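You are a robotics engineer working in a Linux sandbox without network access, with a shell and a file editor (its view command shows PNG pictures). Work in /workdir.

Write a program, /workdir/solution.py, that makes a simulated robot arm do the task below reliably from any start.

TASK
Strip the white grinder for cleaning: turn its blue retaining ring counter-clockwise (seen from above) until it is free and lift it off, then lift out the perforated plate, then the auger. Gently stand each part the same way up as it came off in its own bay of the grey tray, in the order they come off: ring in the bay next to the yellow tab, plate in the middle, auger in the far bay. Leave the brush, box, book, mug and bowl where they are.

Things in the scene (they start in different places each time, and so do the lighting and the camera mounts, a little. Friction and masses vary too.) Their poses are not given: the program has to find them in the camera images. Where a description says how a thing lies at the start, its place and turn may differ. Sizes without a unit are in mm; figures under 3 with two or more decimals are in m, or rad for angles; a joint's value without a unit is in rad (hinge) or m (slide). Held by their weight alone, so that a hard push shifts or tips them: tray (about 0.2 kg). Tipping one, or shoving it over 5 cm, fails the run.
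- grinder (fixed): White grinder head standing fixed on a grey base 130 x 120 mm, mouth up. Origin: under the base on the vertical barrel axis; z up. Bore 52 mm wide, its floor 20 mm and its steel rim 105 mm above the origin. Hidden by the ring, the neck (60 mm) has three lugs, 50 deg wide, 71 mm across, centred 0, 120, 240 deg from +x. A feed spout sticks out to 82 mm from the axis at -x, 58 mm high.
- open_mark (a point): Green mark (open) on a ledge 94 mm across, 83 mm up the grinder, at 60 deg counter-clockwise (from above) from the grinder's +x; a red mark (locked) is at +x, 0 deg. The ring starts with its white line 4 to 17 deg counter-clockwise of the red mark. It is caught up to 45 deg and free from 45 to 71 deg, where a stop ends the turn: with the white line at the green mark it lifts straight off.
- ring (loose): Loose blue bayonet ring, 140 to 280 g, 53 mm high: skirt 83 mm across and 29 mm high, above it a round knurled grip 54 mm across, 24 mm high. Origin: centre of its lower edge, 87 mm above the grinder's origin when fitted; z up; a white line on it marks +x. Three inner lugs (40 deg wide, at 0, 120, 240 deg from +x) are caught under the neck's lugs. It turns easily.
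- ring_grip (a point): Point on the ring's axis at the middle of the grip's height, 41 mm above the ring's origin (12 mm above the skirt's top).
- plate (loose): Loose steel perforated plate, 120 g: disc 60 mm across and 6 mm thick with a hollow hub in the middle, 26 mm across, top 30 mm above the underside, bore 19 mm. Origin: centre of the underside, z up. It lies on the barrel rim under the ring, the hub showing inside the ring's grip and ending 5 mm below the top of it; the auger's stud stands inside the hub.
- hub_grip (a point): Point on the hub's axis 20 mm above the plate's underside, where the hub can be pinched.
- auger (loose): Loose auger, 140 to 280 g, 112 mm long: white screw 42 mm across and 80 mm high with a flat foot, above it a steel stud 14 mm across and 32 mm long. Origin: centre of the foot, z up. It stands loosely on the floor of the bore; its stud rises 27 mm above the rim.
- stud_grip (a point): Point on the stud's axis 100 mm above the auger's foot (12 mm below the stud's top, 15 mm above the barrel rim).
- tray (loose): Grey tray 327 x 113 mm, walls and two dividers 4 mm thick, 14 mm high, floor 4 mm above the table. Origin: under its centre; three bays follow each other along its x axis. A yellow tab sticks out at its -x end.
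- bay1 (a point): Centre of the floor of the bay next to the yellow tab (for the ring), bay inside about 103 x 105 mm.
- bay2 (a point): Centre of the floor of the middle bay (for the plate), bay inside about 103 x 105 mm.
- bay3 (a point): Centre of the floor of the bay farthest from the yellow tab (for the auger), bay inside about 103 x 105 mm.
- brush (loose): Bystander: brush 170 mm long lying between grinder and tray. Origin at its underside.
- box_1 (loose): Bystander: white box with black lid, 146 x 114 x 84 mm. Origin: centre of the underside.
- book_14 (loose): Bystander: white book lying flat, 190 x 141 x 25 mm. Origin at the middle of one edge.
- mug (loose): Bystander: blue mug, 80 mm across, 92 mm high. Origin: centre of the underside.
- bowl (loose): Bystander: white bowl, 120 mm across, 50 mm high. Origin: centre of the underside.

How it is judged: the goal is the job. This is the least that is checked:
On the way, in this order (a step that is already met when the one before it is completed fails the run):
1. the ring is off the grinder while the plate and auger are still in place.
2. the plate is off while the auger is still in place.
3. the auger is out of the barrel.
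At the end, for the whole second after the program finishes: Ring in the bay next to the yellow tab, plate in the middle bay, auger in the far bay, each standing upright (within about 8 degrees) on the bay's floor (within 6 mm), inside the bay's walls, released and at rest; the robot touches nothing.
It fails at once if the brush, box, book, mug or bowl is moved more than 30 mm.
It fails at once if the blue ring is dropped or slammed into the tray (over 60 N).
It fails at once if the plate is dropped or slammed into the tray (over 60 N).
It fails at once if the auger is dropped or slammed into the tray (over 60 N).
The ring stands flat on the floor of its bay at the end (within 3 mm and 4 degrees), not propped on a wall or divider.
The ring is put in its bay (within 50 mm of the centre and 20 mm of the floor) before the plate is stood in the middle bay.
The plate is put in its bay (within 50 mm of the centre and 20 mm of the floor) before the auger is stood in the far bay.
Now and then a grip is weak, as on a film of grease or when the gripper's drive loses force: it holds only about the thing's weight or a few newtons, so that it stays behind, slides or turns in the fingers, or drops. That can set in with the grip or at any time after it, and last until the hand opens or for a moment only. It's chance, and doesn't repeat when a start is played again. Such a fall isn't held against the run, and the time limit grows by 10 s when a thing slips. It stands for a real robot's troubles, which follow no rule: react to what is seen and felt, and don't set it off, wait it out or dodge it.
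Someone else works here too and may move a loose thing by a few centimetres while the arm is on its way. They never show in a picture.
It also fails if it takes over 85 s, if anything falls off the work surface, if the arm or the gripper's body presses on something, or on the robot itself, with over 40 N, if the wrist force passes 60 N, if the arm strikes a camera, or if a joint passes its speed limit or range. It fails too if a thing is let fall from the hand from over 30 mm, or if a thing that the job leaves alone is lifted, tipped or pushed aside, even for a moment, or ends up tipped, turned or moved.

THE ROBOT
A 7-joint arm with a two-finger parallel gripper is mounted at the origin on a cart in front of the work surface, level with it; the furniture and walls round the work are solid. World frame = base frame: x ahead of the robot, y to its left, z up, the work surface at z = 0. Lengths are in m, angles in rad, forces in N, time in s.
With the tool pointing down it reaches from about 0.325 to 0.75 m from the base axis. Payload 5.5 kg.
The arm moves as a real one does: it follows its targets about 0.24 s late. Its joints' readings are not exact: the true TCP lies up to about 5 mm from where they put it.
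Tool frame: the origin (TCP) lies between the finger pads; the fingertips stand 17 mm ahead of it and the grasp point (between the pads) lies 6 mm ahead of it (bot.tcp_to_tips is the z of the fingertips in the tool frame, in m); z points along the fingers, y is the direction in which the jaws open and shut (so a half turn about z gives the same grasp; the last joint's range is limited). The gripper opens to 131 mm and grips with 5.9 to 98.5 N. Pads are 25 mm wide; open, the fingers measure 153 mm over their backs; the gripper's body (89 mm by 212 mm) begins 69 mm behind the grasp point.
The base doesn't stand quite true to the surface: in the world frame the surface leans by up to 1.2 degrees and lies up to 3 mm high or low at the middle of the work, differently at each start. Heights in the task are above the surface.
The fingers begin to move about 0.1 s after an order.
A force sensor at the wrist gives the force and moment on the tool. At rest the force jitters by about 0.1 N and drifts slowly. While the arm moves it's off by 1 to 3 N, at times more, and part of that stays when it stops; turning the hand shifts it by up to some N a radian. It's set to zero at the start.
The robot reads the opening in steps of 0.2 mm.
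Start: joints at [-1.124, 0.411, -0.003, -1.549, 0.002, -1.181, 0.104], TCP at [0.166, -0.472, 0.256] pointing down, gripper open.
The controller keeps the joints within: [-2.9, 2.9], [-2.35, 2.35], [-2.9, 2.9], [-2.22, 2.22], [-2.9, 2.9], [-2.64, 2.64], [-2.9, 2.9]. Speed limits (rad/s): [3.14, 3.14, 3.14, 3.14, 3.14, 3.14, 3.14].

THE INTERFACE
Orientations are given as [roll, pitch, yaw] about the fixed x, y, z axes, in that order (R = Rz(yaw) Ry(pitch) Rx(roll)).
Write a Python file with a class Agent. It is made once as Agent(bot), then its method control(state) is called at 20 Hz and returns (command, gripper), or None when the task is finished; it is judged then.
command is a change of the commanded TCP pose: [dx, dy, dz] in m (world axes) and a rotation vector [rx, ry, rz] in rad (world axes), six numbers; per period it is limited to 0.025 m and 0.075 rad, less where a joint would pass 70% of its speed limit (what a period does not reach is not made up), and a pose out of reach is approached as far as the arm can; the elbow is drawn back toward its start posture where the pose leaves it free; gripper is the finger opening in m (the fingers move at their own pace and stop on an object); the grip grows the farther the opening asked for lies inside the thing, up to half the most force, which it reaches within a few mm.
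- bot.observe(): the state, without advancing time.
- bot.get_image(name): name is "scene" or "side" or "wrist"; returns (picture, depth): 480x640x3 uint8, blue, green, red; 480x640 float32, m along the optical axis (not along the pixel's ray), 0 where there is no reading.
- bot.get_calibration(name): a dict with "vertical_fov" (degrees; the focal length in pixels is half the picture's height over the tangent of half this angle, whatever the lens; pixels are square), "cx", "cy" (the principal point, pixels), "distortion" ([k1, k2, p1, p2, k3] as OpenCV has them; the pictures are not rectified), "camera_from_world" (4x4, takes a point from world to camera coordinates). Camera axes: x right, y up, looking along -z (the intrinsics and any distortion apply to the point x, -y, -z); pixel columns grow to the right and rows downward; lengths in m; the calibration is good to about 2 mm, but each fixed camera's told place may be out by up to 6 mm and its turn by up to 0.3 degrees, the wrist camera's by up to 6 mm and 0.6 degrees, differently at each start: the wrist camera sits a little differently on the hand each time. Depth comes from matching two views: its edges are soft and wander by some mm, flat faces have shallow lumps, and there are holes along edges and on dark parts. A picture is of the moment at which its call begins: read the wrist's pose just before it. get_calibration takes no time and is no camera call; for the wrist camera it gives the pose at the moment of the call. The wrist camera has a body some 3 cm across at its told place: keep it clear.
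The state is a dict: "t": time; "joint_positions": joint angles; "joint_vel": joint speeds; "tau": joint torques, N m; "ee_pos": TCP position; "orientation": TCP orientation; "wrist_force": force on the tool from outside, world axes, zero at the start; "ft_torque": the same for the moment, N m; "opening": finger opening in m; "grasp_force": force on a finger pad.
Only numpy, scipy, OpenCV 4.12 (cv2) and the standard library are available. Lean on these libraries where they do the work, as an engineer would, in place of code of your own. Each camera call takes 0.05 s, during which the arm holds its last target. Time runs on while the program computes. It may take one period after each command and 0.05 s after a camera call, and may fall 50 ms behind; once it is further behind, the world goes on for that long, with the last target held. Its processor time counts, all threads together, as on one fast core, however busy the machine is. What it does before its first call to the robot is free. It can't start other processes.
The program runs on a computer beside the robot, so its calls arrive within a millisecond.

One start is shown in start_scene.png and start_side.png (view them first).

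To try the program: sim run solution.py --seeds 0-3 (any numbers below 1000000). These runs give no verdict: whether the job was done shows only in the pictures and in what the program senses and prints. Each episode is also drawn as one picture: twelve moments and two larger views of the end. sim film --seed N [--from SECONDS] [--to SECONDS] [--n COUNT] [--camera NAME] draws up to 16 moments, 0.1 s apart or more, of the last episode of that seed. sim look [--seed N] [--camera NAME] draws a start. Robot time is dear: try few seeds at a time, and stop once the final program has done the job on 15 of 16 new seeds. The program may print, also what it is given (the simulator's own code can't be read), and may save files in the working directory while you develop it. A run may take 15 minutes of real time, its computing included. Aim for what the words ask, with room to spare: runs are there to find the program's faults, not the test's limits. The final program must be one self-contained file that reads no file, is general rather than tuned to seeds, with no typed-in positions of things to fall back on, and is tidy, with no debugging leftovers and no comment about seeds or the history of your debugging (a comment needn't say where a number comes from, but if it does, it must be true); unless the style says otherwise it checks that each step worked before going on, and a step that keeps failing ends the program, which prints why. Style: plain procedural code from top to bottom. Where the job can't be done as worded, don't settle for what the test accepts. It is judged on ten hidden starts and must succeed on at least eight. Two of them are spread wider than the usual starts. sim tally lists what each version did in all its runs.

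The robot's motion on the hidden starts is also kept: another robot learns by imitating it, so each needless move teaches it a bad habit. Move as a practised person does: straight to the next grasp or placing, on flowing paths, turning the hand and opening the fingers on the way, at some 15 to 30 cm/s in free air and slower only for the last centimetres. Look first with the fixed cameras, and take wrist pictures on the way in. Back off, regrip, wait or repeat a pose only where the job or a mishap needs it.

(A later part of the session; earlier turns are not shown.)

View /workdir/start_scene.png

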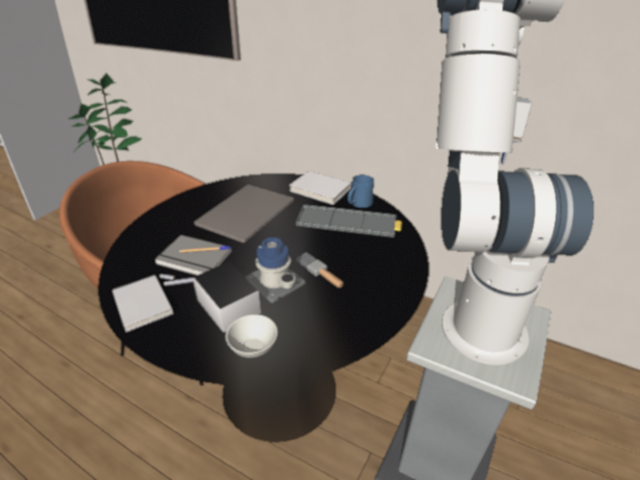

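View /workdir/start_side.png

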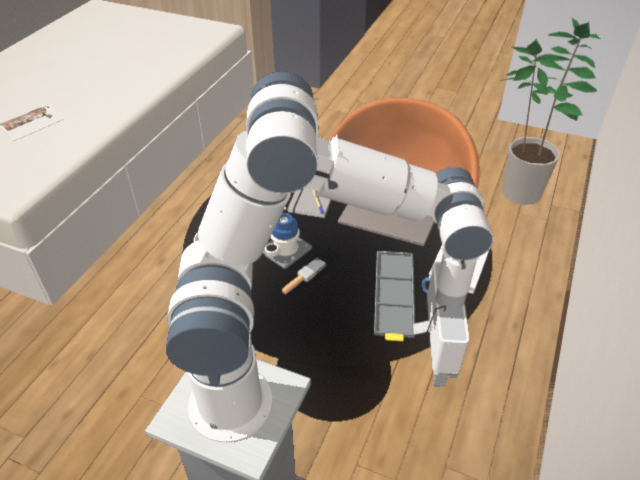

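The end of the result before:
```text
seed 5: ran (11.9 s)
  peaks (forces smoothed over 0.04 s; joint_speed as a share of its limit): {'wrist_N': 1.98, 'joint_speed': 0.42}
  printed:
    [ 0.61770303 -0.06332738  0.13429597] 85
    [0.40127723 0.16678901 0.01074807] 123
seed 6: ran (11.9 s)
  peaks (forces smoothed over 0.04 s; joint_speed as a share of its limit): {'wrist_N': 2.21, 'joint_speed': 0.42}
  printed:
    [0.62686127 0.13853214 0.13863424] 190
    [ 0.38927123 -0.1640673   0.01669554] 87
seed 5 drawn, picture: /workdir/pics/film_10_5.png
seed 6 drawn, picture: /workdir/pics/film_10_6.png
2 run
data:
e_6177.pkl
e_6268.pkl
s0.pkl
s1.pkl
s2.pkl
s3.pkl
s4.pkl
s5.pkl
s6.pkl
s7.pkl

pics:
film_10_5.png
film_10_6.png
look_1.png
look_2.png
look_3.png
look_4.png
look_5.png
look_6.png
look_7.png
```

```bash
cd /workdir; python3 -c "
from u import *
log,pics=pickle.load(open('data/e_6177.pkl','rb'))
for i,p in enumerate(pics): print(i,p[0],round(p[1]['t'],2),p[1]['ee_pos'].round(3),p[1]['opening'])
w=[cv2.resize(p[3],(400,300),interpolation=cv2.INTER_AREA) for p in pics]
while len(w)%4: w.append(w[0]*0)
cv2.imwrite('m.png',np.vstack([np.hstack(w[i:i+4]) for i in range(0,len(w),4)]))
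for st,c,g in log: print(round(st['t'],2),(c[:3]*1000).round(1),(st['ee_pos']*1000).round(1),round(c[3],3),st['orientation'].round(3),st['wrist_force'].round(1),g,round(st['opening'],4))
"
```

View /workdir/m.png

View /workdir/pics/film_10_5.png

```text
0 scene 0.0 [ 0.166 -0.468  0.253] 0.13107000000000002
1 wrist 0.05 [ 0.166 -0.468  0.253] 0.13107000000000002
2 wrist 0.5 [ 0.169 -0.47   0.255] 0.13107000000000002
3 wrist 0.95 [ 0.196 -0.444  0.256] 0.13107000000000002
4 wrist 1.4 [ 0.279 -0.372  0.255] 0.13107000000000002
5 wrist 1.85 [ 0.397 -0.267  0.256] 0.13107000000000002
6 wrist 2.3 [ 0.514 -0.161  0.256] 0.13107000000000002
7 wrist 2.75 [ 0.591 -0.089  0.254] 0.13107000000000002
8 wrist 3.2 [ 0.618 -0.065  0.252] 0.13107000000000002
9 wrist 3.5 [ 0.618 -0.067  0.253] 0.13107000000000002
10 wrist 3.75 [ 0.618 -0.067  0.252] 0.11645000000000001
11 wrist 4.0 [ 0.621 -0.067  0.238] 0.08058000000000001
12 wrist 4.25 [ 0.619 -0.067  0.197] 0.08007
13 wrist 4.5 [ 0.619 -0.067  0.18 ] 0.08007
14 wrist 4.75 [ 0.617 -0.067  0.178] 0.08007
15 wrist 5.0 [ 0.617 -0.067  0.177] 0.08007
16 wrist 5.1 [ 0.618 -0.067  0.177] 0.08007
17 scene 5.15 [ 0.618 -0.067  0.177] 0.08007
18 side 5.2 [ 0.618 -0.067  0.177] 0.08007
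19 wrist 7.05 [ 0.618 -0.067  0.178] 0.029920000000000002
20 wrist 7.4 [ 0.618 -0.066  0.18 ] 0.029920000000000002
21 wrist 7.75 [ 0.596 -0.031  0.178] 0.029920000000000002
22 wrist 8.1 [0.544 0.054 0.184] 0.029920000000000002
23 wrist 8.45 [0.491 0.137 0.191] 0.029920000000000002
24 wrist 8.8 [0.473 0.161 0.192] 0.029920000000000002
25 wrist 9.1 [0.47  0.162 0.193] 0.029920000000000002
26 scene 9.15 [0.471 0.162 0.193] 0.029920000000000002
27 side 9.2 [0.471 0.163 0.194] 0.029920000000000002
28 wrist 10.55 [0.47  0.163 0.131] 0.054060000000000004
0.1 [ 165.8 -468.2  253.1] [ 165.8 -468.2  253.1] -1.231 [-3.141  0.007 -1.231] [-0.1 -0.  -0.1] 0.131 0.1311
0.15 [ 165.9 -468.   253.1] [ 165.8 -468.2  253.1] -1.231 [-3.141  0.007 -1.231] [-0.  -0.1  0. ] 0.131 0.1311
0.2 [ 166.3 -467.7  253.1] [ 165.8 -468.2  253.2] -1.229 [-3.141  0.007 -1.231] [-0.  -0.2  0.1] 0.131 0.1311
0.25 [ 167.  -467.1  253.1] [ 165.8 -468.2  253.4] -1.227 [-3.141  0.006 -1.231] [-0.3 -0.2 -0.2] 0.131 0.1311
0.3 [ 168.1 -466.1  253.1] [ 166.2 -469.   253.9] -1.222 [-3.140e+00  3.000e-03 -1.231e+00] [-0.3  0.1  0.1] 0.131 0.1311
0.35 [ 169.6 -464.7  253.1] [ 166.7 -470.   254.6] -1.216 [-3.140e+00 -1.000e-03 -1.231e+00] [-0.3 -0.1  0.2] 0.131 0.1311
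0.4 [ 171.7 -462.8  253.1] [ 167.4 -470.4  255.1] -1.208 [-3.14e+00 -3.00e-03 -1.23e+00] [-0.2 -0.3  0.4] 0.131 0.1311
0.45 [ 174.4 -460.4  253.1] [ 168.2 -470.3  255.2] -1.198 [-3.139 -0.005 -1.229] [-0.2 -0.1  0.4] 0.131 0.1311
0.55 [ 181.8 -453.8  253. ] [ 169.7 -468.6  255.1] -1.17 [-3.14  -0.005 -1.224] [-0.3 -0.  -0.1] 0.131 0.1311
0.6 [ 186.5 -449.6  253. ] [ 170.6 -467.4  255.2] -1.152 [-3.141 -0.006 -1.218] [-0.5 -0.  -0.2] 0.131 0.1311
0.65 [ 191.9 -444.7  253. ] [ 172.  -466.2  255.3] -1.131 [-3.141 -0.006 -1.212] [ 0.3 -0.1  0.2] 0.131 0.1311
0.7 [ 198.1 -439.2  252.9] [ 173.2 -464.5  255.4] -1.107 [ 3.141 -0.006 -1.205] [-0.4 -1.   0.2] 0.131 0.1311
0.75 [ 205.  -433.1  252.9] [ 175.3 -461.7  255.4] -1.081 [ 3.14  -0.006 -1.194] [-0.7 -0.2 -0.2] 0.131 0.1311
0.8 [ 212.5 -426.3  252.8] [ 178.4 -458.4  255.6] -1.052 [ 3.139 -0.006 -1.18 ] [-0.4  0.4 -0.5] 0.131 0.1311
0.85 [ 220.8 -418.8  252.8] [ 182.7 -454.4  255.7] -1.02 [ 3.139 -0.007 -1.163] [-0.4 -0.7 -0.5] 0.131 0.1311
0.9 [ 229.8 -410.8  252.7] [ 188.9 -449.7  255.6] -0.986 [ 3.139 -0.007 -1.141] [-0.1 -0.2 -0.5] 0.131 0.1311
1.0 [ 248.1 -394.4  252.6] [ 203.  -438.4  255.5] -0.91 [ 3.14  -0.007 -1.091] [-1.7  0.5  1.3] 0.131 0.1311
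1.05 [ 260.6 -383.2  252.5] [ 210.6 -432.   255.5] -0.868 [ 3.141 -0.007 -1.063] [-1.8  0.3  0.2] 0.131 0.1311
1.1 [ 272.  -373.   252.4] [ 217.9 -425.9  255.6] -0.824 [ 3.141 -0.008 -1.037] [-0.5 -0.1  1.8] 0.131 0.1311
1.15 [ 284.  -362.3  252.3] [ 224.5 -419.7  255.5] -0.778 [ 3.14  -0.008 -1.008] [-2.  -1.1  2.2] 0.131 0.1311
1.2 [ 296.4 -351.1  252.2] [ 233.5 -411.6  255.3] -0.731 [ 3.14  -0.007 -0.973] [-2.4  0.6  0.6] 0.131 0.1311
1.25 [ 309.2 -339.7  252.1] [ 244.6 -402.2  255.3] -0.682 [ 3.14  -0.007 -0.933] [-1.5 -0.1  0.9] 0.131 0.1311
1.3 [ 322.4 -327.8  252.1] [ 255.9 -392.5  255.3] -0.631 [ 3.141 -0.008 -0.891] [-0.7  1.3  0.4] 0.131 0.1311
1.35 [ 335.9 -315.8  252. ] [ 267.5 -382.3  255.3] -0.579 [ 3.141 -0.008 -0.847] [-0.8 -0.3 -1. ] 0.131 0.1311
1.45 [ 354.2 -299.4  251.8] [ 291.6 -361.1  255.3] -0.474 [ 3.141 -0.008 -0.756] [ 0.9 -1.1 -0.3] 0.131 0.1311
1.5 [ 372.4 -283.1  251.7] [ 304.1 -350.   255.3] -0.42 [ 3.141 -0.008 -0.708] [-0.5 -0.5  0.1] 0.131 0.1311
1.55 [ 390.6 -266.7  251.6] [ 315.8 -339.6  255.3] -0.366 [ 3.141 -0.009 -0.665] [ 1.7  1.  -0.8] 0.131 0.1311
1.6 [ 405.8 -253.1  251.5] [ 325.6 -330.5  255.3] -0.312 [ 3.14  -0.008 -0.624] [-0.7  0.5 -1.2] 0.131 0.1311
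1.65 [ 419.9 -240.5  251.4] [ 337.3 -320.3  255.1] -0.258 [ 3.139 -0.008 -0.576] [-1.4  0.4 -0.3] 0.131 0.1311
1.7 [ 433.8 -228.   251.3] [ 352.  -308.2  255.1] -0.204 [ 3.139 -0.01  -0.521] [-0.9 -1.   0.3] 0.131 0.1311
1.75 [ 447.6 -215.7  251.2] [ 366.8 -294.3  254.7] -0.152 [ 3.139 -0.01  -0.463] [-0.9 -1.4  1.7] 0.131 0.1311
1.8 [ 461.  -203.7  251.1] [ 381.6 -280.1  255.3] -0.1 [ 3.139 -0.011 -0.405] [-0.6 -1.1 -1.1] 0.131 0.1311
1.9 [ 479.3 -187.3  251. ] [ 411.4 -254.1  256.7] -0.0 [ 3.137 -0.014 -0.293] [ 0.5 -0.2 -0.1] 0.131 0.1311
1.95 [ 497.5 -171.   250.8] [ 425.5 -241.3  256.6] 0.047 [ 3.137 -0.014 -0.24 ] [ 0.2 -0.1  0.9] 0.131 0.1311
2.0 [ 511.4 -158.5  250.7] [ 437.9 -229.5  256.3] 0.093 [ 3.138 -0.014 -0.192] [1.5 1.  1.2] 0.131 0.1311
2.05 [ 522.9 -148.3  250.7] [ 448.4 -219.7  256.2] 0.137 [ 3.137 -0.013 -0.148] [ 0.5 -1.   0.9] 0.131 0.1311
2.1 [ 533.7 -138.6  250.6] [ 460.5 -209.3  256.3] 0.178 [ 3.135 -0.012 -0.099] [ 0.4 -2.2  1.4] 0.131 0.1311
2.15 [ 544.  -129.3  250.5] [ 474.6 -197.   256.4] 0.218 [ 3.135 -0.012 -0.046] [-0.4  0.6  1.8] 0.131 0.1311
2.2 [ 553.6 -120.7  250.4] [ 488.8 -184.2  256.3] 0.255 [ 3.136 -0.012  0.007] [-0.   0.8  0.1] 0.131 0.1311
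2.25 [ 562.6 -112.7  250.4] [ 501.9 -172.1  256. ] 0.289 [ 3.136 -0.012  0.057] [-1.1 -0.3  0.6] 0.131 0.1311
2.35 [578.5 -98.4 250.3] [ 525.4 -150.3  255.6] 0.35 [ 3.136 -0.011  0.147] [-1.4  0.2  0.1] 0.131 0.1311
2.4 [585.4 -92.3 250.2] [ 536.  -140.5  255.4] 0.376 [ 3.136 -0.011  0.188] [-0.3 -1.6  0.4] 0.131 0.1311
2.45 [591.5 -86.8 250.2] [ 545.  -131.6  255. ] 0.4 [ 3.137 -0.011  0.223] [ 0.  -0.6  0.5] 0.131 0.1311
2.5 [597.  -81.9 250.1] [ 553.1 -124.4  255.1] 0.421 [ 3.136 -0.01   0.256] [-0.8 -1.1  0.7] 0.131 0.1311
2.55 [601.7 -77.7 250.1] [ 562.1 -116.8  255.2] 0.439 [ 3.136 -0.01   0.29 ] [ 0.3 -1.3  0.2] 0.131 0.1311
2.6 [605.7 -74.1 250.1] [ 570.8 -108.6  255.1] 0.454 [ 3.136 -0.01   0.322] [1.1 0.2 1. ] 0.131 0.1311
2.65 [609.  -71.1 250.1] [ 578.5 -101.2  254.9] 0.467 [ 3.136 -0.01   0.352] [0.2 0.3 1. ] 0.131 0.1311
2.7 [611.7 -68.7 250. ] [585.2 -94.9 254.6] 0.477 [ 3.137 -0.01   0.378] [0.9 0.2 0.6] 0.131 0.1311
2.8 [615.4 -65.4 250. ] [596.3 -84.5 254.3] 0.491 [ 3.137 -0.01   0.421] [0.8 0.  0.1] 0.131 0.1311
2.85 [616.5 -64.4 250. ] [600.8 -80.4 254.2] 0.495 [ 3.137 -0.009  0.438] [ 0.2  0.1 -0.1] 0.131 0.1311
2.9 [617.2 -63.8 250. ] [604.4 -77.  254.1] 0.498 [ 3.138 -0.009  0.452] [ 0.8 -0.  -0.2] 0.131 0.1311
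2.95 [617.5 -63.5 250. ] [607.5 -74.8 253.9] 0.499 [ 3.138 -0.009  0.463] [ 0.6 -0.4  0.4] 0.131 0.1311
3.0 [617.7 -63.3 250. ] [610.3 -73.  253.6] 0.5 [ 3.138 -0.008  0.472] [ 0.4 -1.4  0.3] 0.131 0.1311
3.05 [617.7 -63.3 250. ] [612.6 -71.  253.2] 0.5 [ 3.139 -0.008  0.48 ] [ 0.1 -0.9 -0.5] 0.131 0.1311
3.1 [617.7 -63.3 250. ] [614.6 -68.6 252.8] 0.5 [ 3.141 -0.009  0.488] [-0.3 -0.5  0.2] 0.131 0.1311
3.15 [617.7 -63.3 250. ] [616.4 -66.1 252.6] 0.5 [-3.141 -0.009  0.495] [ 0.  -0.7  0.1] 0.131 0.1311
3.25 [617.7 -63.3 250. ] [618.  -65.5 252.6] 0.5 [ 3.14  -0.008  0.501] [-0.   0.   0.7] 0.131 0.1311
3.3 [617.7 -63.3 250. ] [618.2 -67.2 252.8] 0.5 [ 3.137 -0.007  0.501] [-0.3 -1.   1. ] 0.131 0.1311
3.35 [617.7 -63.3 250. ] [618.2 -67.9 252.8] 0.5 [ 3.137 -0.006  0.5  ] [-0.1 -0.8  0.3] 0.131 0.1311
3.4 [617.7 -63.3 250. ] [618.1 -67.6 252.7] 0.5 [ 3.138 -0.007  0.5  ] [-0.3 -0.6 -0.1] 0.131 0.1311
3.45 [617.7 -63.3 250. ] [618.2 -67.2 252.6] 0.5 [ 3.139 -0.007  0.5  ] [-0.5 -0.5 -0.1] 0.131 0.1311
3.55 [617.7 -63.3 249.8] [618.2 -67.  252.5] 0.5 [ 3.14  -0.007  0.5  ] [-0.1 -0.6 -0.3] 0.08 0.1311
3.6 [617.7 -63.3 248.3] [618.2 -67.  252.5] 0.5 [ 3.14  -0.007  0.5  ] [-0.3 -0.5 -0.2] 0.08 0.1311
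3.65 [617.7 -63.3 244.8] [618.2 -66.9 252.5] 0.5 [ 3.14  -0.007  0.5  ] [-0.2 -0.4 -0.3] 0.08 0.1311
3.7 [617.7 -63.3 239.1] [618.2 -66.9 252.4] 0.5 [ 3.14  -0.007  0.5  ] [ 0.  -0.4 -0.1] 0.08 0.126
3.8 [617.7 -63.3 222.4] [617.3 -66.9 251.3] 0.5 [ 3.141 -0.005  0.5  ] [-0.6 -0.8  0.3] 0.08 0.1056
3.85 [617.7 -63.3 212.5] [617.8 -67.  249.8] 0.5 [ 3.141 -0.006  0.499] [-0.4 -1.  -0.3] 0.08 0.094
3.9 [617.7 -63.3 202.6] [619.4 -67.  248. ] 0.5 [ 3.139 -0.009  0.498] [-0.1  0.1 -0. ] 0.08 0.085
3.95 [617.7 -63.3 193.5] [620.9 -67.3 244.7] 0.5 [ 3.137 -0.013  0.498] [ 0.  -0.5  2.5] 0.08 0.0818
4.05 [617.7 -63.3 180.2] [620.1 -66.8 228.7] 0.5 [ 3.139 -0.01   0.499] [ 0.7 -0.8  1. ] 0.08 0.0802
4.1 [617.7 -63.3 176.7] [619.5 -66.8 219.8] 0.5 [ 3.14  -0.009  0.499] [-0.7 -0.5 -0.3] 0.08 0.0801
4.15 [617.7 -63.3 175.2] [619.1 -66.8 211.7] 0.5 [ 3.141 -0.007  0.499] [-1.  -0.4 -0.7] 0.08 0.0801
4.2 [617.7 -63.3 175. ] [619.4 -66.8 204.5] 0.5 [ 3.14  -0.008  0.499] [-0.3 -0.7  0.6] 0.08 0.0801
4.3 [617.7 -63.3 175. ] [618.9 -66.6 190.8] 0.5 [ 3.141 -0.007  0.499] [-0.8 -0.4 -0.2] 0.08 0.0801
4.35 [617.7 -63.3 175. ] [618.4 -66.6 186. ] 0.5 [-3.141 -0.006  0.499] [ 0.4 -0.1 -0.1] 0.08 0.0801
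4.4 [617.7 -63.3 175. ] [618.3 -66.6 182.9] 0.5 [-3.141 -0.006  0.499] [ 0.4 -0.4 -0.3] 0.08 0.0801
4.45 [617.7 -63.3 175. ] [618.4 -66.6 181.1] 0.5 [ 3.141 -0.006  0.499] [0.2 0.2 0.1] 0.08 0.0801
4.55 [617.7 -63.3 175. ] [618.7 -66.7 179.6] 0.5 [ 3.14  -0.008  0.499] [-0.2 -0.6  0.2] 0.08 0.0801
4.6 [617.7 -63.3 175. ] [618.5 -66.7 179. ] 0.5 [ 3.14  -0.008  0.499] [ 0.2 -0.5  0.2] 0.08 0.0801
4.65 [617.7 -63.3 175. ] [618.2 -66.7 178.5] 0.5 [ 3.14  -0.007  0.499] [ 0.2 -0.3 -0. ] 0.08 0.0801
4.7 [617.7 -63.3 175. ] [617.9 -66.7 178. ] 0.5 [ 3.141 -0.007  0.499] [ 0.1 -0.5  0.2] 0.08 0.0801
4.8 [617.7 -63.3 175. ] [616.9 -66.6 177. ] 0.5 [-3.142 -0.005  0.5  ] [-0.2 -0.4 -0.4] 0.08 0.0801
4.85 [617.7 -63.3 175. ] [616.3 -66.6 176.5] 0.5 [-3.141 -0.004  0.5  ] [-0.5 -0.1 -0.2] 0.08 0.0801
4.9 [617.7 -63.3 175. ] [616.1 -66.5 176.2] 0.5 [-3.141e+00 -3.000e-03  5.000e-01] [-0.4 -0.2 -0.4] 0.08 0.0801
4.95 [617.7 -63.3 175. ] [616.5 -66.5 176.4] 0.5 [-3.141 -0.004  0.5  ] [-0.4 -0.2 -0.1] 0.08 0.0801
5.05 [617.7 -63.3 175. ] [617.3 -66.6 176.9] 0.5 [ 3.141 -0.006  0.5  ] [-0.2 -0.1  0. ] 0.08 0.0801
5.25 [617.7 -63.3 175. ] [617.9 -66.6 177.2] 0.501 [ 3.141 -0.006  0.499] [-0.1 -0.2  0.3] 0.03 0.0801
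5.3 [617.7 -63.3 175. ] [617.9 -66.6 177.2] 0.505 [ 3.141 -0.007  0.499] [ 0.1 -0.3 -0. ] 0.03 0.0801
5.35 [617.7 -63.3 175. ] [618.  -66.6 177.2] 0.516 [ 3.141 -0.007  0.499] [ 0.  -0.2  0.1] 0.03 0.0801
5.4 [617.7 -63.3 175. ] [618.1 -66.6 177.3] 0.535 [ 3.141 -0.007  0.5  ] [ 0.  -0.3 -0.1] 0.03 0.075
5.45 [617.7 -63.3 175. ] [618.1 -66.7 177.3] 0.565 [ 3.141 -0.007  0.501] [ 0.  -0.3 -0.2] 0.03 0.0655
5.5 [617.7 -63.3 175. ] [618.2 -66.7 177.3] 0.604 [ 3.141 -0.007  0.505] [ 0.  -0.4 -0. ] 0.03 0.0546
5.55 [617.7 -63.3 175. ] [618.2 -66.7 177.3] 0.652 [ 3.141 -0.007  0.513] [ 0.3 -0.6 -0.3] 0.03 0.043
5.6 [617.7 -63.3 175. ] [618.2 -66.7 177.3] 0.71 [ 3.141 -0.007  0.526] [ 0.6 -0.4 -0.4] 0.03 0.0347
5.65 [617.7 -63.3 175. ] [618.2 -66.8 177.3] 0.775 [ 3.14  -0.007  0.545] [-0.6 -0.6 -0.3] 0.03 0.0316
5.7 [617.7 -63.3 175. ] [618.2 -66.7 177.3] 0.847 [ 3.14  -0.007  0.571] [ 0.2 -0.8  0.1] 0.03 0.0306
5.75 [617.7 -63.3 175. ] [618.5 -66.3 177.3] 0.922 [ 3.141 -0.008  0.604] [-0.2  0.5  0.3] 0.03 0.0303
5.8 [617.7 -63.3 175. ] [619.3 -66.1 177.1] 1.0 [ 3.141 -0.009  0.647] [ 0.1 -1.   1.2] 0.03 0.0301
5.85 [617.7 -63.3 175. ] [619.4 -65.9 176.3] 1.078 [-3.142 -0.009  0.699] [ 0.7 -1.   1.8] 0.03 0.0301
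5.9 [617.7 -63.3 175. ] [619.1 -65.7 175. ] 1.153 [-3.14  -0.008  0.757] [-0.4 -0.6  0.8] 0.03 0.0301
5.95 [617.7 -63.3 175. ] [618.7 -65.5 173.9] 1.225 [-3.138 -0.007  0.819] [-1.1 -0.6  0. ] 0.03 0.0299
6.0 [617.7 -63.3 175. ] [618.8 -65.6 173.8] 1.29 [-3.138 -0.008  0.885] [ 0.2 -1.1 -0.2] 0.03 0.0299
6.05 [617.7 -63.3 175. ] [619.1 -65.7 173.9] 1.348 [-3.139 -0.009  0.954] [ 0.5 -1.3  0.2] 0.03 0.0299
6.1 [617.7 -63.3 175. ] [619.3 -65.8 174. ] 1.396 [-3.14  -0.009  1.024] [-0.3 -0.3 -0.1] 0.03 0.0299
6.15 [617.7 -63.3 175. ] [619.5 -65.8 174. ] 1.435 [-3.14  -0.01   1.095] [-0.1 -0.1 -0.2] 0.03 0.0299
6.2 [617.7 -63.3 175. ] [619.7 -65.8 174.1] 1.465 [-3.141 -0.011  1.163] [-0.3 -1.  -0. ] 0.03 0.0299
6.25 [617.7 -63.3 175. ] [619.7 -65.8 174.1] 1.484 [-3.141 -0.011  1.227] [-0.2 -0.4 -0.2] 0.03 0.0299
6.3 [617.7 -63.3 175. ] [619.7 -65.9 174.1] 1.495 [-3.141 -0.011  1.284] [-0.9 -0.4 -0.4] 0.03 0.0299
6.35 [617.7 -63.3 175. ] [619.7 -65.9 174.1] 1.499 [ 3.142 -0.011  1.334] [ 0.3 -0.9 -0.5] 0.03 0.0299
6.4 [617.7 -63.3 175. ] [619.7 -66.  174.1] 1.5 [ 3.141 -0.011  1.376] [-0.  -0.5 -0.4] 0.03 0.0299
6.45 [617.7 -63.3 175. ] [619.7 -66.  174.2] 1.5 [ 3.141 -0.011  1.41 ] [ 0.1 -0.6 -0.5] 0.03 0.0299
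6.5 [617.7 -63.3 175. ] [619.7 -66.  174.2] 1.5 [ 3.141 -0.011  1.436] [ 1.  -0.9 -0.2] 0.03 0.0299
6.55 [617.7 -63.3 175. ] [619.5 -65.9 174.1] 1.5 [ 3.141 -0.011  1.455] [-0.  -0.7 -0.3] 0.03 0.0299
6.6 [617.7 -63.3 175. ] [619.5 -65.9 174.2] 1.5 [ 3.141 -0.011  1.469] [ 0.3 -0.3 -0.2] 0.03 0.0299
6.65 [617.7 -63.3 175. ] [619.1 -66.  174.2] 1.5 [-3.141 -0.01   1.48 ] [ 0.8 -0.5  0.3] 0.03 0.0299
6.7 [617.7 -63.3 175. ] [618.5 -66.1 174.1] 1.5 [-3.14  -0.009  1.488] [ 0.1 -0.   0.6] 0.03 0.0299
6.75 [617.7 -63.3 175. ] [617.8 -66.5 174.2] 1.5 [-3.139 -0.007  1.493] [ 0.2 -1.2  0.1] 0.03 0.0299
6.8 [617.7 -63.3 175. ] [617.3 -66.8 174.5] 1.5 [-3.139 -0.007  1.495] [-0.1 -0.8 -0.2] 0.03 0.0299
6.85 [617.7 -63.3 175. ] [617.4 -67.  175.1] 1.5 [-3.14  -0.007  1.496] [ 0.3 -0.5 -0.5] 0.03 0.0299
6.9 [617.7 -63.3 175. ] [617.8 -67.  175.9] 1.5 [-3.141 -0.007  1.497] [ 0.1 -0.5 -0.3] 0.03 0.0299
6.95 [617.7 -63.3 175. ] [618.  -66.9 176.5] 1.5 [ 3.141 -0.007  1.498] [ 0.3 -0.3 -0.4] 0.03 0.0299
7.0 [617.7 -63.3 175. ] [618.1 -66.8 177.1] 1.5 [ 3.141 -0.007  1.499] [ 0.3 -0.3 -0.2] 0.03 0.0299
7.1 [617.7 -63.2 175. ] [618.4 -66.7 178.3] 1.5 [ 3.139 -0.007  1.499] [-0.1 -0.6 -0.1] 0.03 0.0299
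7.15 [617.3 -62.7 175. ] [618.6 -66.8 178.8] 1.5 [ 3.138 -0.006  1.499] [-0.3 -0.6 -0. ] 0.03 0.0299
7.2 [616.4 -61.4 175.1] [618.7 -66.8 179.3] 1.5 [ 3.137 -0.006  1.499] [-0.2 -0.4  0.1] 0.03 0.0299
7.25 [614.9 -58.9 175.3] [618.8 -66.8 179.7] 1.5 [ 3.137 -0.006  1.499] [ 0.1 -0.9  0.3] 0.03 0.0299
7.3 [612.5 -55.2 175.5] [618.8 -66.8 180. ] 1.5 [ 3.136 -0.006  1.499] [ 0.  -0.9 -0.1] 0.03 0.0299
7.35 [609.2 -50.  175.9] [618.4 -66.5 180.1] 1.5 [ 3.137 -0.006  1.499] [ 0.2 -0.8  0.3] 0.03 0.0299
7.45 [599.9 -35.3 176.8] [616.9 -64.6 179.8] 1.5 [ 3.139 -0.006  1.498] [-0.3 -1.5  0.2] 0.03 0.0299
7.5 [593.8 -25.8 177.4] [616.3 -62.3 179.2] 1.5 [ 3.139 -0.007  1.499] [ 1.7 -1.3  1. ] 0.03 0.0299
7.55 [587.  -15.  178.1] [614.1 -59.  177.1] 1.5 [ 3.141 -0.007  1.5  ] [ 0.3 -1.1  0.7] 0.03 0.0299
7.6 [579.4  -3.1 178.9] [610.  -55.  174.9] 1.5 [-3.137 -0.008  1.498] [ 0.5 -2.  -1.5] 0.03 0.0299
7.65 [571.2   9.7 179.8] [605.3 -49.  174.8] 1.5 [-3.136 -0.007  1.497] [ 0.4 -2.2 -1. ] 0.03 0.0299
7.7 [562.6  23.3 180.6] [600.8 -40.7 176.1] 1.5 [-3.137 -0.007  1.499] [ 0.5 -2.  -0.1] 0.03 0.0299
7.8 [549.4  43.9 182. ] [589.8 -20.9 178.6] 1.5 [-3.139 -0.007  1.5  ] [ 1.  -1.1  0.8] 0.03 0.0299
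7.85 [536.3  64.6 183.3] [583.   -9.7 179.6] 1.5 [-3.139 -0.007  1.501] [-0.1 -2.  -0.7] 0.03 0.0299
7.9 [526.4  80.2 184.4] [576.8   1.6 180.8] 1.5 [-3.14  -0.007  1.504] [1.6 0.9 0.3] 0.03 0.0299
7.95 [517.8  93.7 185.2] [570.5  11.3 181.5] 1.5 [-3.141 -0.007  1.501] [ 1.8 -1.4 -0.3] 0.03 0.0299
8.0 [509.6 106.6 186.1] [562.2  22.7 182. ] 1.5 [-3.14  -0.006  1.498] [ 1.7 -2.4 -1.3] 0.03 0.0299
8.05 [502.  118.5 186.9] [553.1  37.9 183. ] 1.5 [-3.139 -0.006  1.499] [ 2.3 -0.3 -0.5] 0.03 0.0299
8.15 [489.1 138.7 188.2] [534.9  69.1 185.7] 1.5 [-3.141 -0.007  1.503] [ 0.2 -1.3 -0.1] 0.03 0.0299
8.2 [484.  146.8 188.7] [526.1  83.1 186.9] 1.5 [-3.141 -0.007  1.505] [-0.8  0.3 -0.6] 0.03 0.0299
8.25 [479.8 153.5 189.1] [518.6  95.5 188.1] 1.5 [ 3.141 -0.008  1.506] [0.5 2.5 0.2] 0.03 0.0299
8.3 [476.5 158.6 189.5] [511.5 105.4 188.7] 1.5 [ 3.141 -0.007  1.503] [ 0.8 -0.5  0.7] 0.03 0.0299
8.35 [474.1 162.4 189.7] [504.  116.3 189.3] 1.5 [-3.142 -0.006  1.503] [ 0.3 -0.4 -0.2] 0.03 0.0299
8.4 [472.5 164.8 189.9] [497.1 127.5 190.1] 1.5 [ 3.141 -0.007  1.505] [-0.5  0.8 -1.1] 0.03 0.0299
8.5 [471.3 166.7 190. ] [486.1 144.3 191.3] 1.5 [ 3.141 -0.008  1.506] [-0.8  0.4  0.3] 0.03 0.0299
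8.55 [471.3 166.8 190. ] [482.  150.4 191.8] 1.5 [ 3.141 -0.008  1.506] [ 0.3  1.4 -0.1] 0.03 0.0299
8.6 [471.3 166.8 190. ] [478.9 154.9 192.1] 1.5 [ 3.141 -0.008  1.506] [-0.3  1.4  0.6] 0.03 0.0299
8.65 [471.3 166.8 190. ] [476.8 157.6 192.2] 1.5 [ 3.141 -0.007  1.504] [ 0.4  0.3 -0.1] 0.03 0.0299
8.7 [471.3 166.8 190. ] [475.2 159.4 192.2] 1.5 [ 3.141 -0.007  1.503] [ 0.7 -0.7 -0.1] 0.03 0.0299
8.75 [471.3 166.8 190. ] [474.1 160.5 192.2] 1.5 [ 3.141 -0.007  1.501] [ 0.4 -0.4  0.2] 0.03 0.0299
8.85 [471.3 166.8 190. ] [472.7 161.5 192.2] 1.5 [ 3.141 -0.007  1.499] [ 0.1 -0.7  0.1] 0.03 0.0299
8.9 [471.3 166.8 190. ] [472.2 161.7 192.3] 1.5 [ 3.141 -0.006  1.499] [ 0.2 -0.6  0.2] 0.03 0.0299
8.95 [471.3 166.8 190. ] [471.6 161.8 192.4] 1.5 [ 3.141 -0.006  1.498] [ 0.  -0.4  0.1] 0.03 0.0299
9.0 [471.3 166.8 190. ] [471.2 161.9 192.4] 1.5 [ 3.141 -0.006  1.497] [ 0.  -0.8  0. ] 0.03 0.0299
9.05 [471.3 166.8 190. ] [470.7 161.9 192.5] 1.5 [ 3.142 -0.006  1.497] [ 0.  -0.6  0.2] 0.03 0.0299
9.25 [471.3 166.8 189.7] [471.8 163.  194.2] 1.5 [ 3.137 -0.008  1.498] [ 0.4 -0.5  0.6] 0.054 0.0299
9.3 [471.3 166.8 187.9] [471.8 163.1 193.9] 1.5 [ 3.138 -0.008  1.498] [ 0.1 -0.6  0.3] 0.054 0.0299
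9.35 [471.3 166.8 183.8] [471.8 163.2 193.4] 1.5 [ 3.139 -0.008  1.498] [ 0.4 -0.4  0.4] 0.054 0.0299
9.4 [471.3 166.8 177.4] [471.7 163.3 193. ] 1.5 [ 3.139 -0.007  1.499] [ 0.2 -0.4  0.1] 0.054 0.035
9.45 [471.3 166.8 169.2] [471.6 163.3 192.5] 1.5 [ 3.14  -0.007  1.499] [-0.2 -0.5  0.4] 0.054 0.0445
9.5 [471.3 166.8 160. ] [472.  163.4 191.4] 1.5 [ 3.139 -0.008  1.499] [-0.4 -1.2  0.4] 0.054 0.0507
9.55 [471.3 166.8 150.8] [473.3 164.  189.5] 1.5 [ 3.137 -0.009  1.499] [-0.  -0.8  0.4] 0.054 0.0529
9.6 [471.3 166.8 142.6] [475.2 164.8 186.5] 1.5 [ 3.134 -0.011  1.499] [ 0.9 -0.8  2.2] 0.054 0.0536
9.65 [471.3 166.8 136.2] [475.4 165.  181. ] 1.5 [ 3.133 -0.011  1.499] [ 1.2 -0.8  1.9] 0.054 0.0539
9.7 [471.3 166.8 132.1] [474.5 164.7 173.5] 1.5 [ 3.136 -0.01   1.499] [ 0.4 -0.2  1.2] 0.054 0.0539
9.75 [471.3 166.8 130.3] [473.8 164.5 165.6] 1.5 [ 3.138 -0.009  1.499] [ 0.7 -1.2  0.1] 0.054 0.0541
9.8 [471.3 166.8 130. ] [473.6 164.4 158. ] 1.5 [ 3.138 -0.009  1.499] [ 0.3 -1.6 -0.3] 0.054 0.0541
9.85 [471.3 166.8 130. ] [473.3 164.4 150.9] 1.5 [ 3.139 -0.008  1.499] [ 0.2 -0.8 -0.1] 0.054 0.0541
9.9 [471.3 166.8 130. ] [472.9 164.3 145. ] 1.5 [ 3.141 -0.008  1.499] [ 0.1  0.2 -0.5] 0.054 0.0541
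9.95 [471.3 166.8 130. ] [472.4 164.  140.6] 1.5 [ 3.142 -0.007  1.499] [-0.6 -0.4 -0.9] 0.054 0.0541
10.0 [471.3 166.8 130. ] [472.2 163.9 137.6] 1.5 [-3.141 -0.007  1.499] [-0.3 -0.6 -0.3] 0.054 0.0541
10.05 [471.3 166.8 130. ] [472.2 163.8 135.9] 1.5 [ 3.141 -0.007  1.499] [-0.  -0.6  0.1] 0.054 0.0541
10.1 [471.3 166.8 130. ] [472.3 163.8 134.9] 1.5 [ 3.14  -0.007  1.499] [ 0.1 -0.4  0. ] 0.054 0.0541
10.15 [471.3 166.8 130. ] [472.4 163.8 134.3] 1.5 [ 3.14  -0.008  1.499] [ 0.3 -0.5 -0. ] 0.054 0.0541
10.2 [471.3 166.8 130. ] [472.3 163.7 133.9] 1.5 [ 3.14  -0.008  1.499] [ 0.3 -0.4 -0.1] 0.054 0.0541
10.25 [471.3 166.8 130. ] [472.  163.6 133.5] 1.5 [ 3.14  -0.007  1.499] [ 0.2 -0.8 -0.3] 0.054 0.0541
10.3 [471.3 166.8 130. ] [471.6 163.4 133. ] 1.5 [ 3.141 -0.007  1.499] [ 0.2 -0.5 -0.4] 0.054 0.0541
10.35 [471.3 166.8 130. ] [471.2 163.2 132.7] 1.5 [ 3.141 -0.007  1.499] [ 0.  -0.4  0.1] 0.054 0.0541
10.4 [471.3 166.8 130. ] [470.8 163.  132.3] 1.5 [-3.141 -0.006  1.499] [ 0.  -0.6  0. ] 0.054 0.0541
10.45 [471.3 166.8 130. ] [470.3 162.8 132. ] 1.5 [-3.14  -0.006  1.499] [-0.1 -0.2  0. ] 0.054 0.0541
10.5 [471.3 166.8 130. ] [469.8 162.6 131.6] 1.5 [-3.14  -0.005  1.499] [ 0.1 -0.1  0. ] 0.054 0.0541
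```

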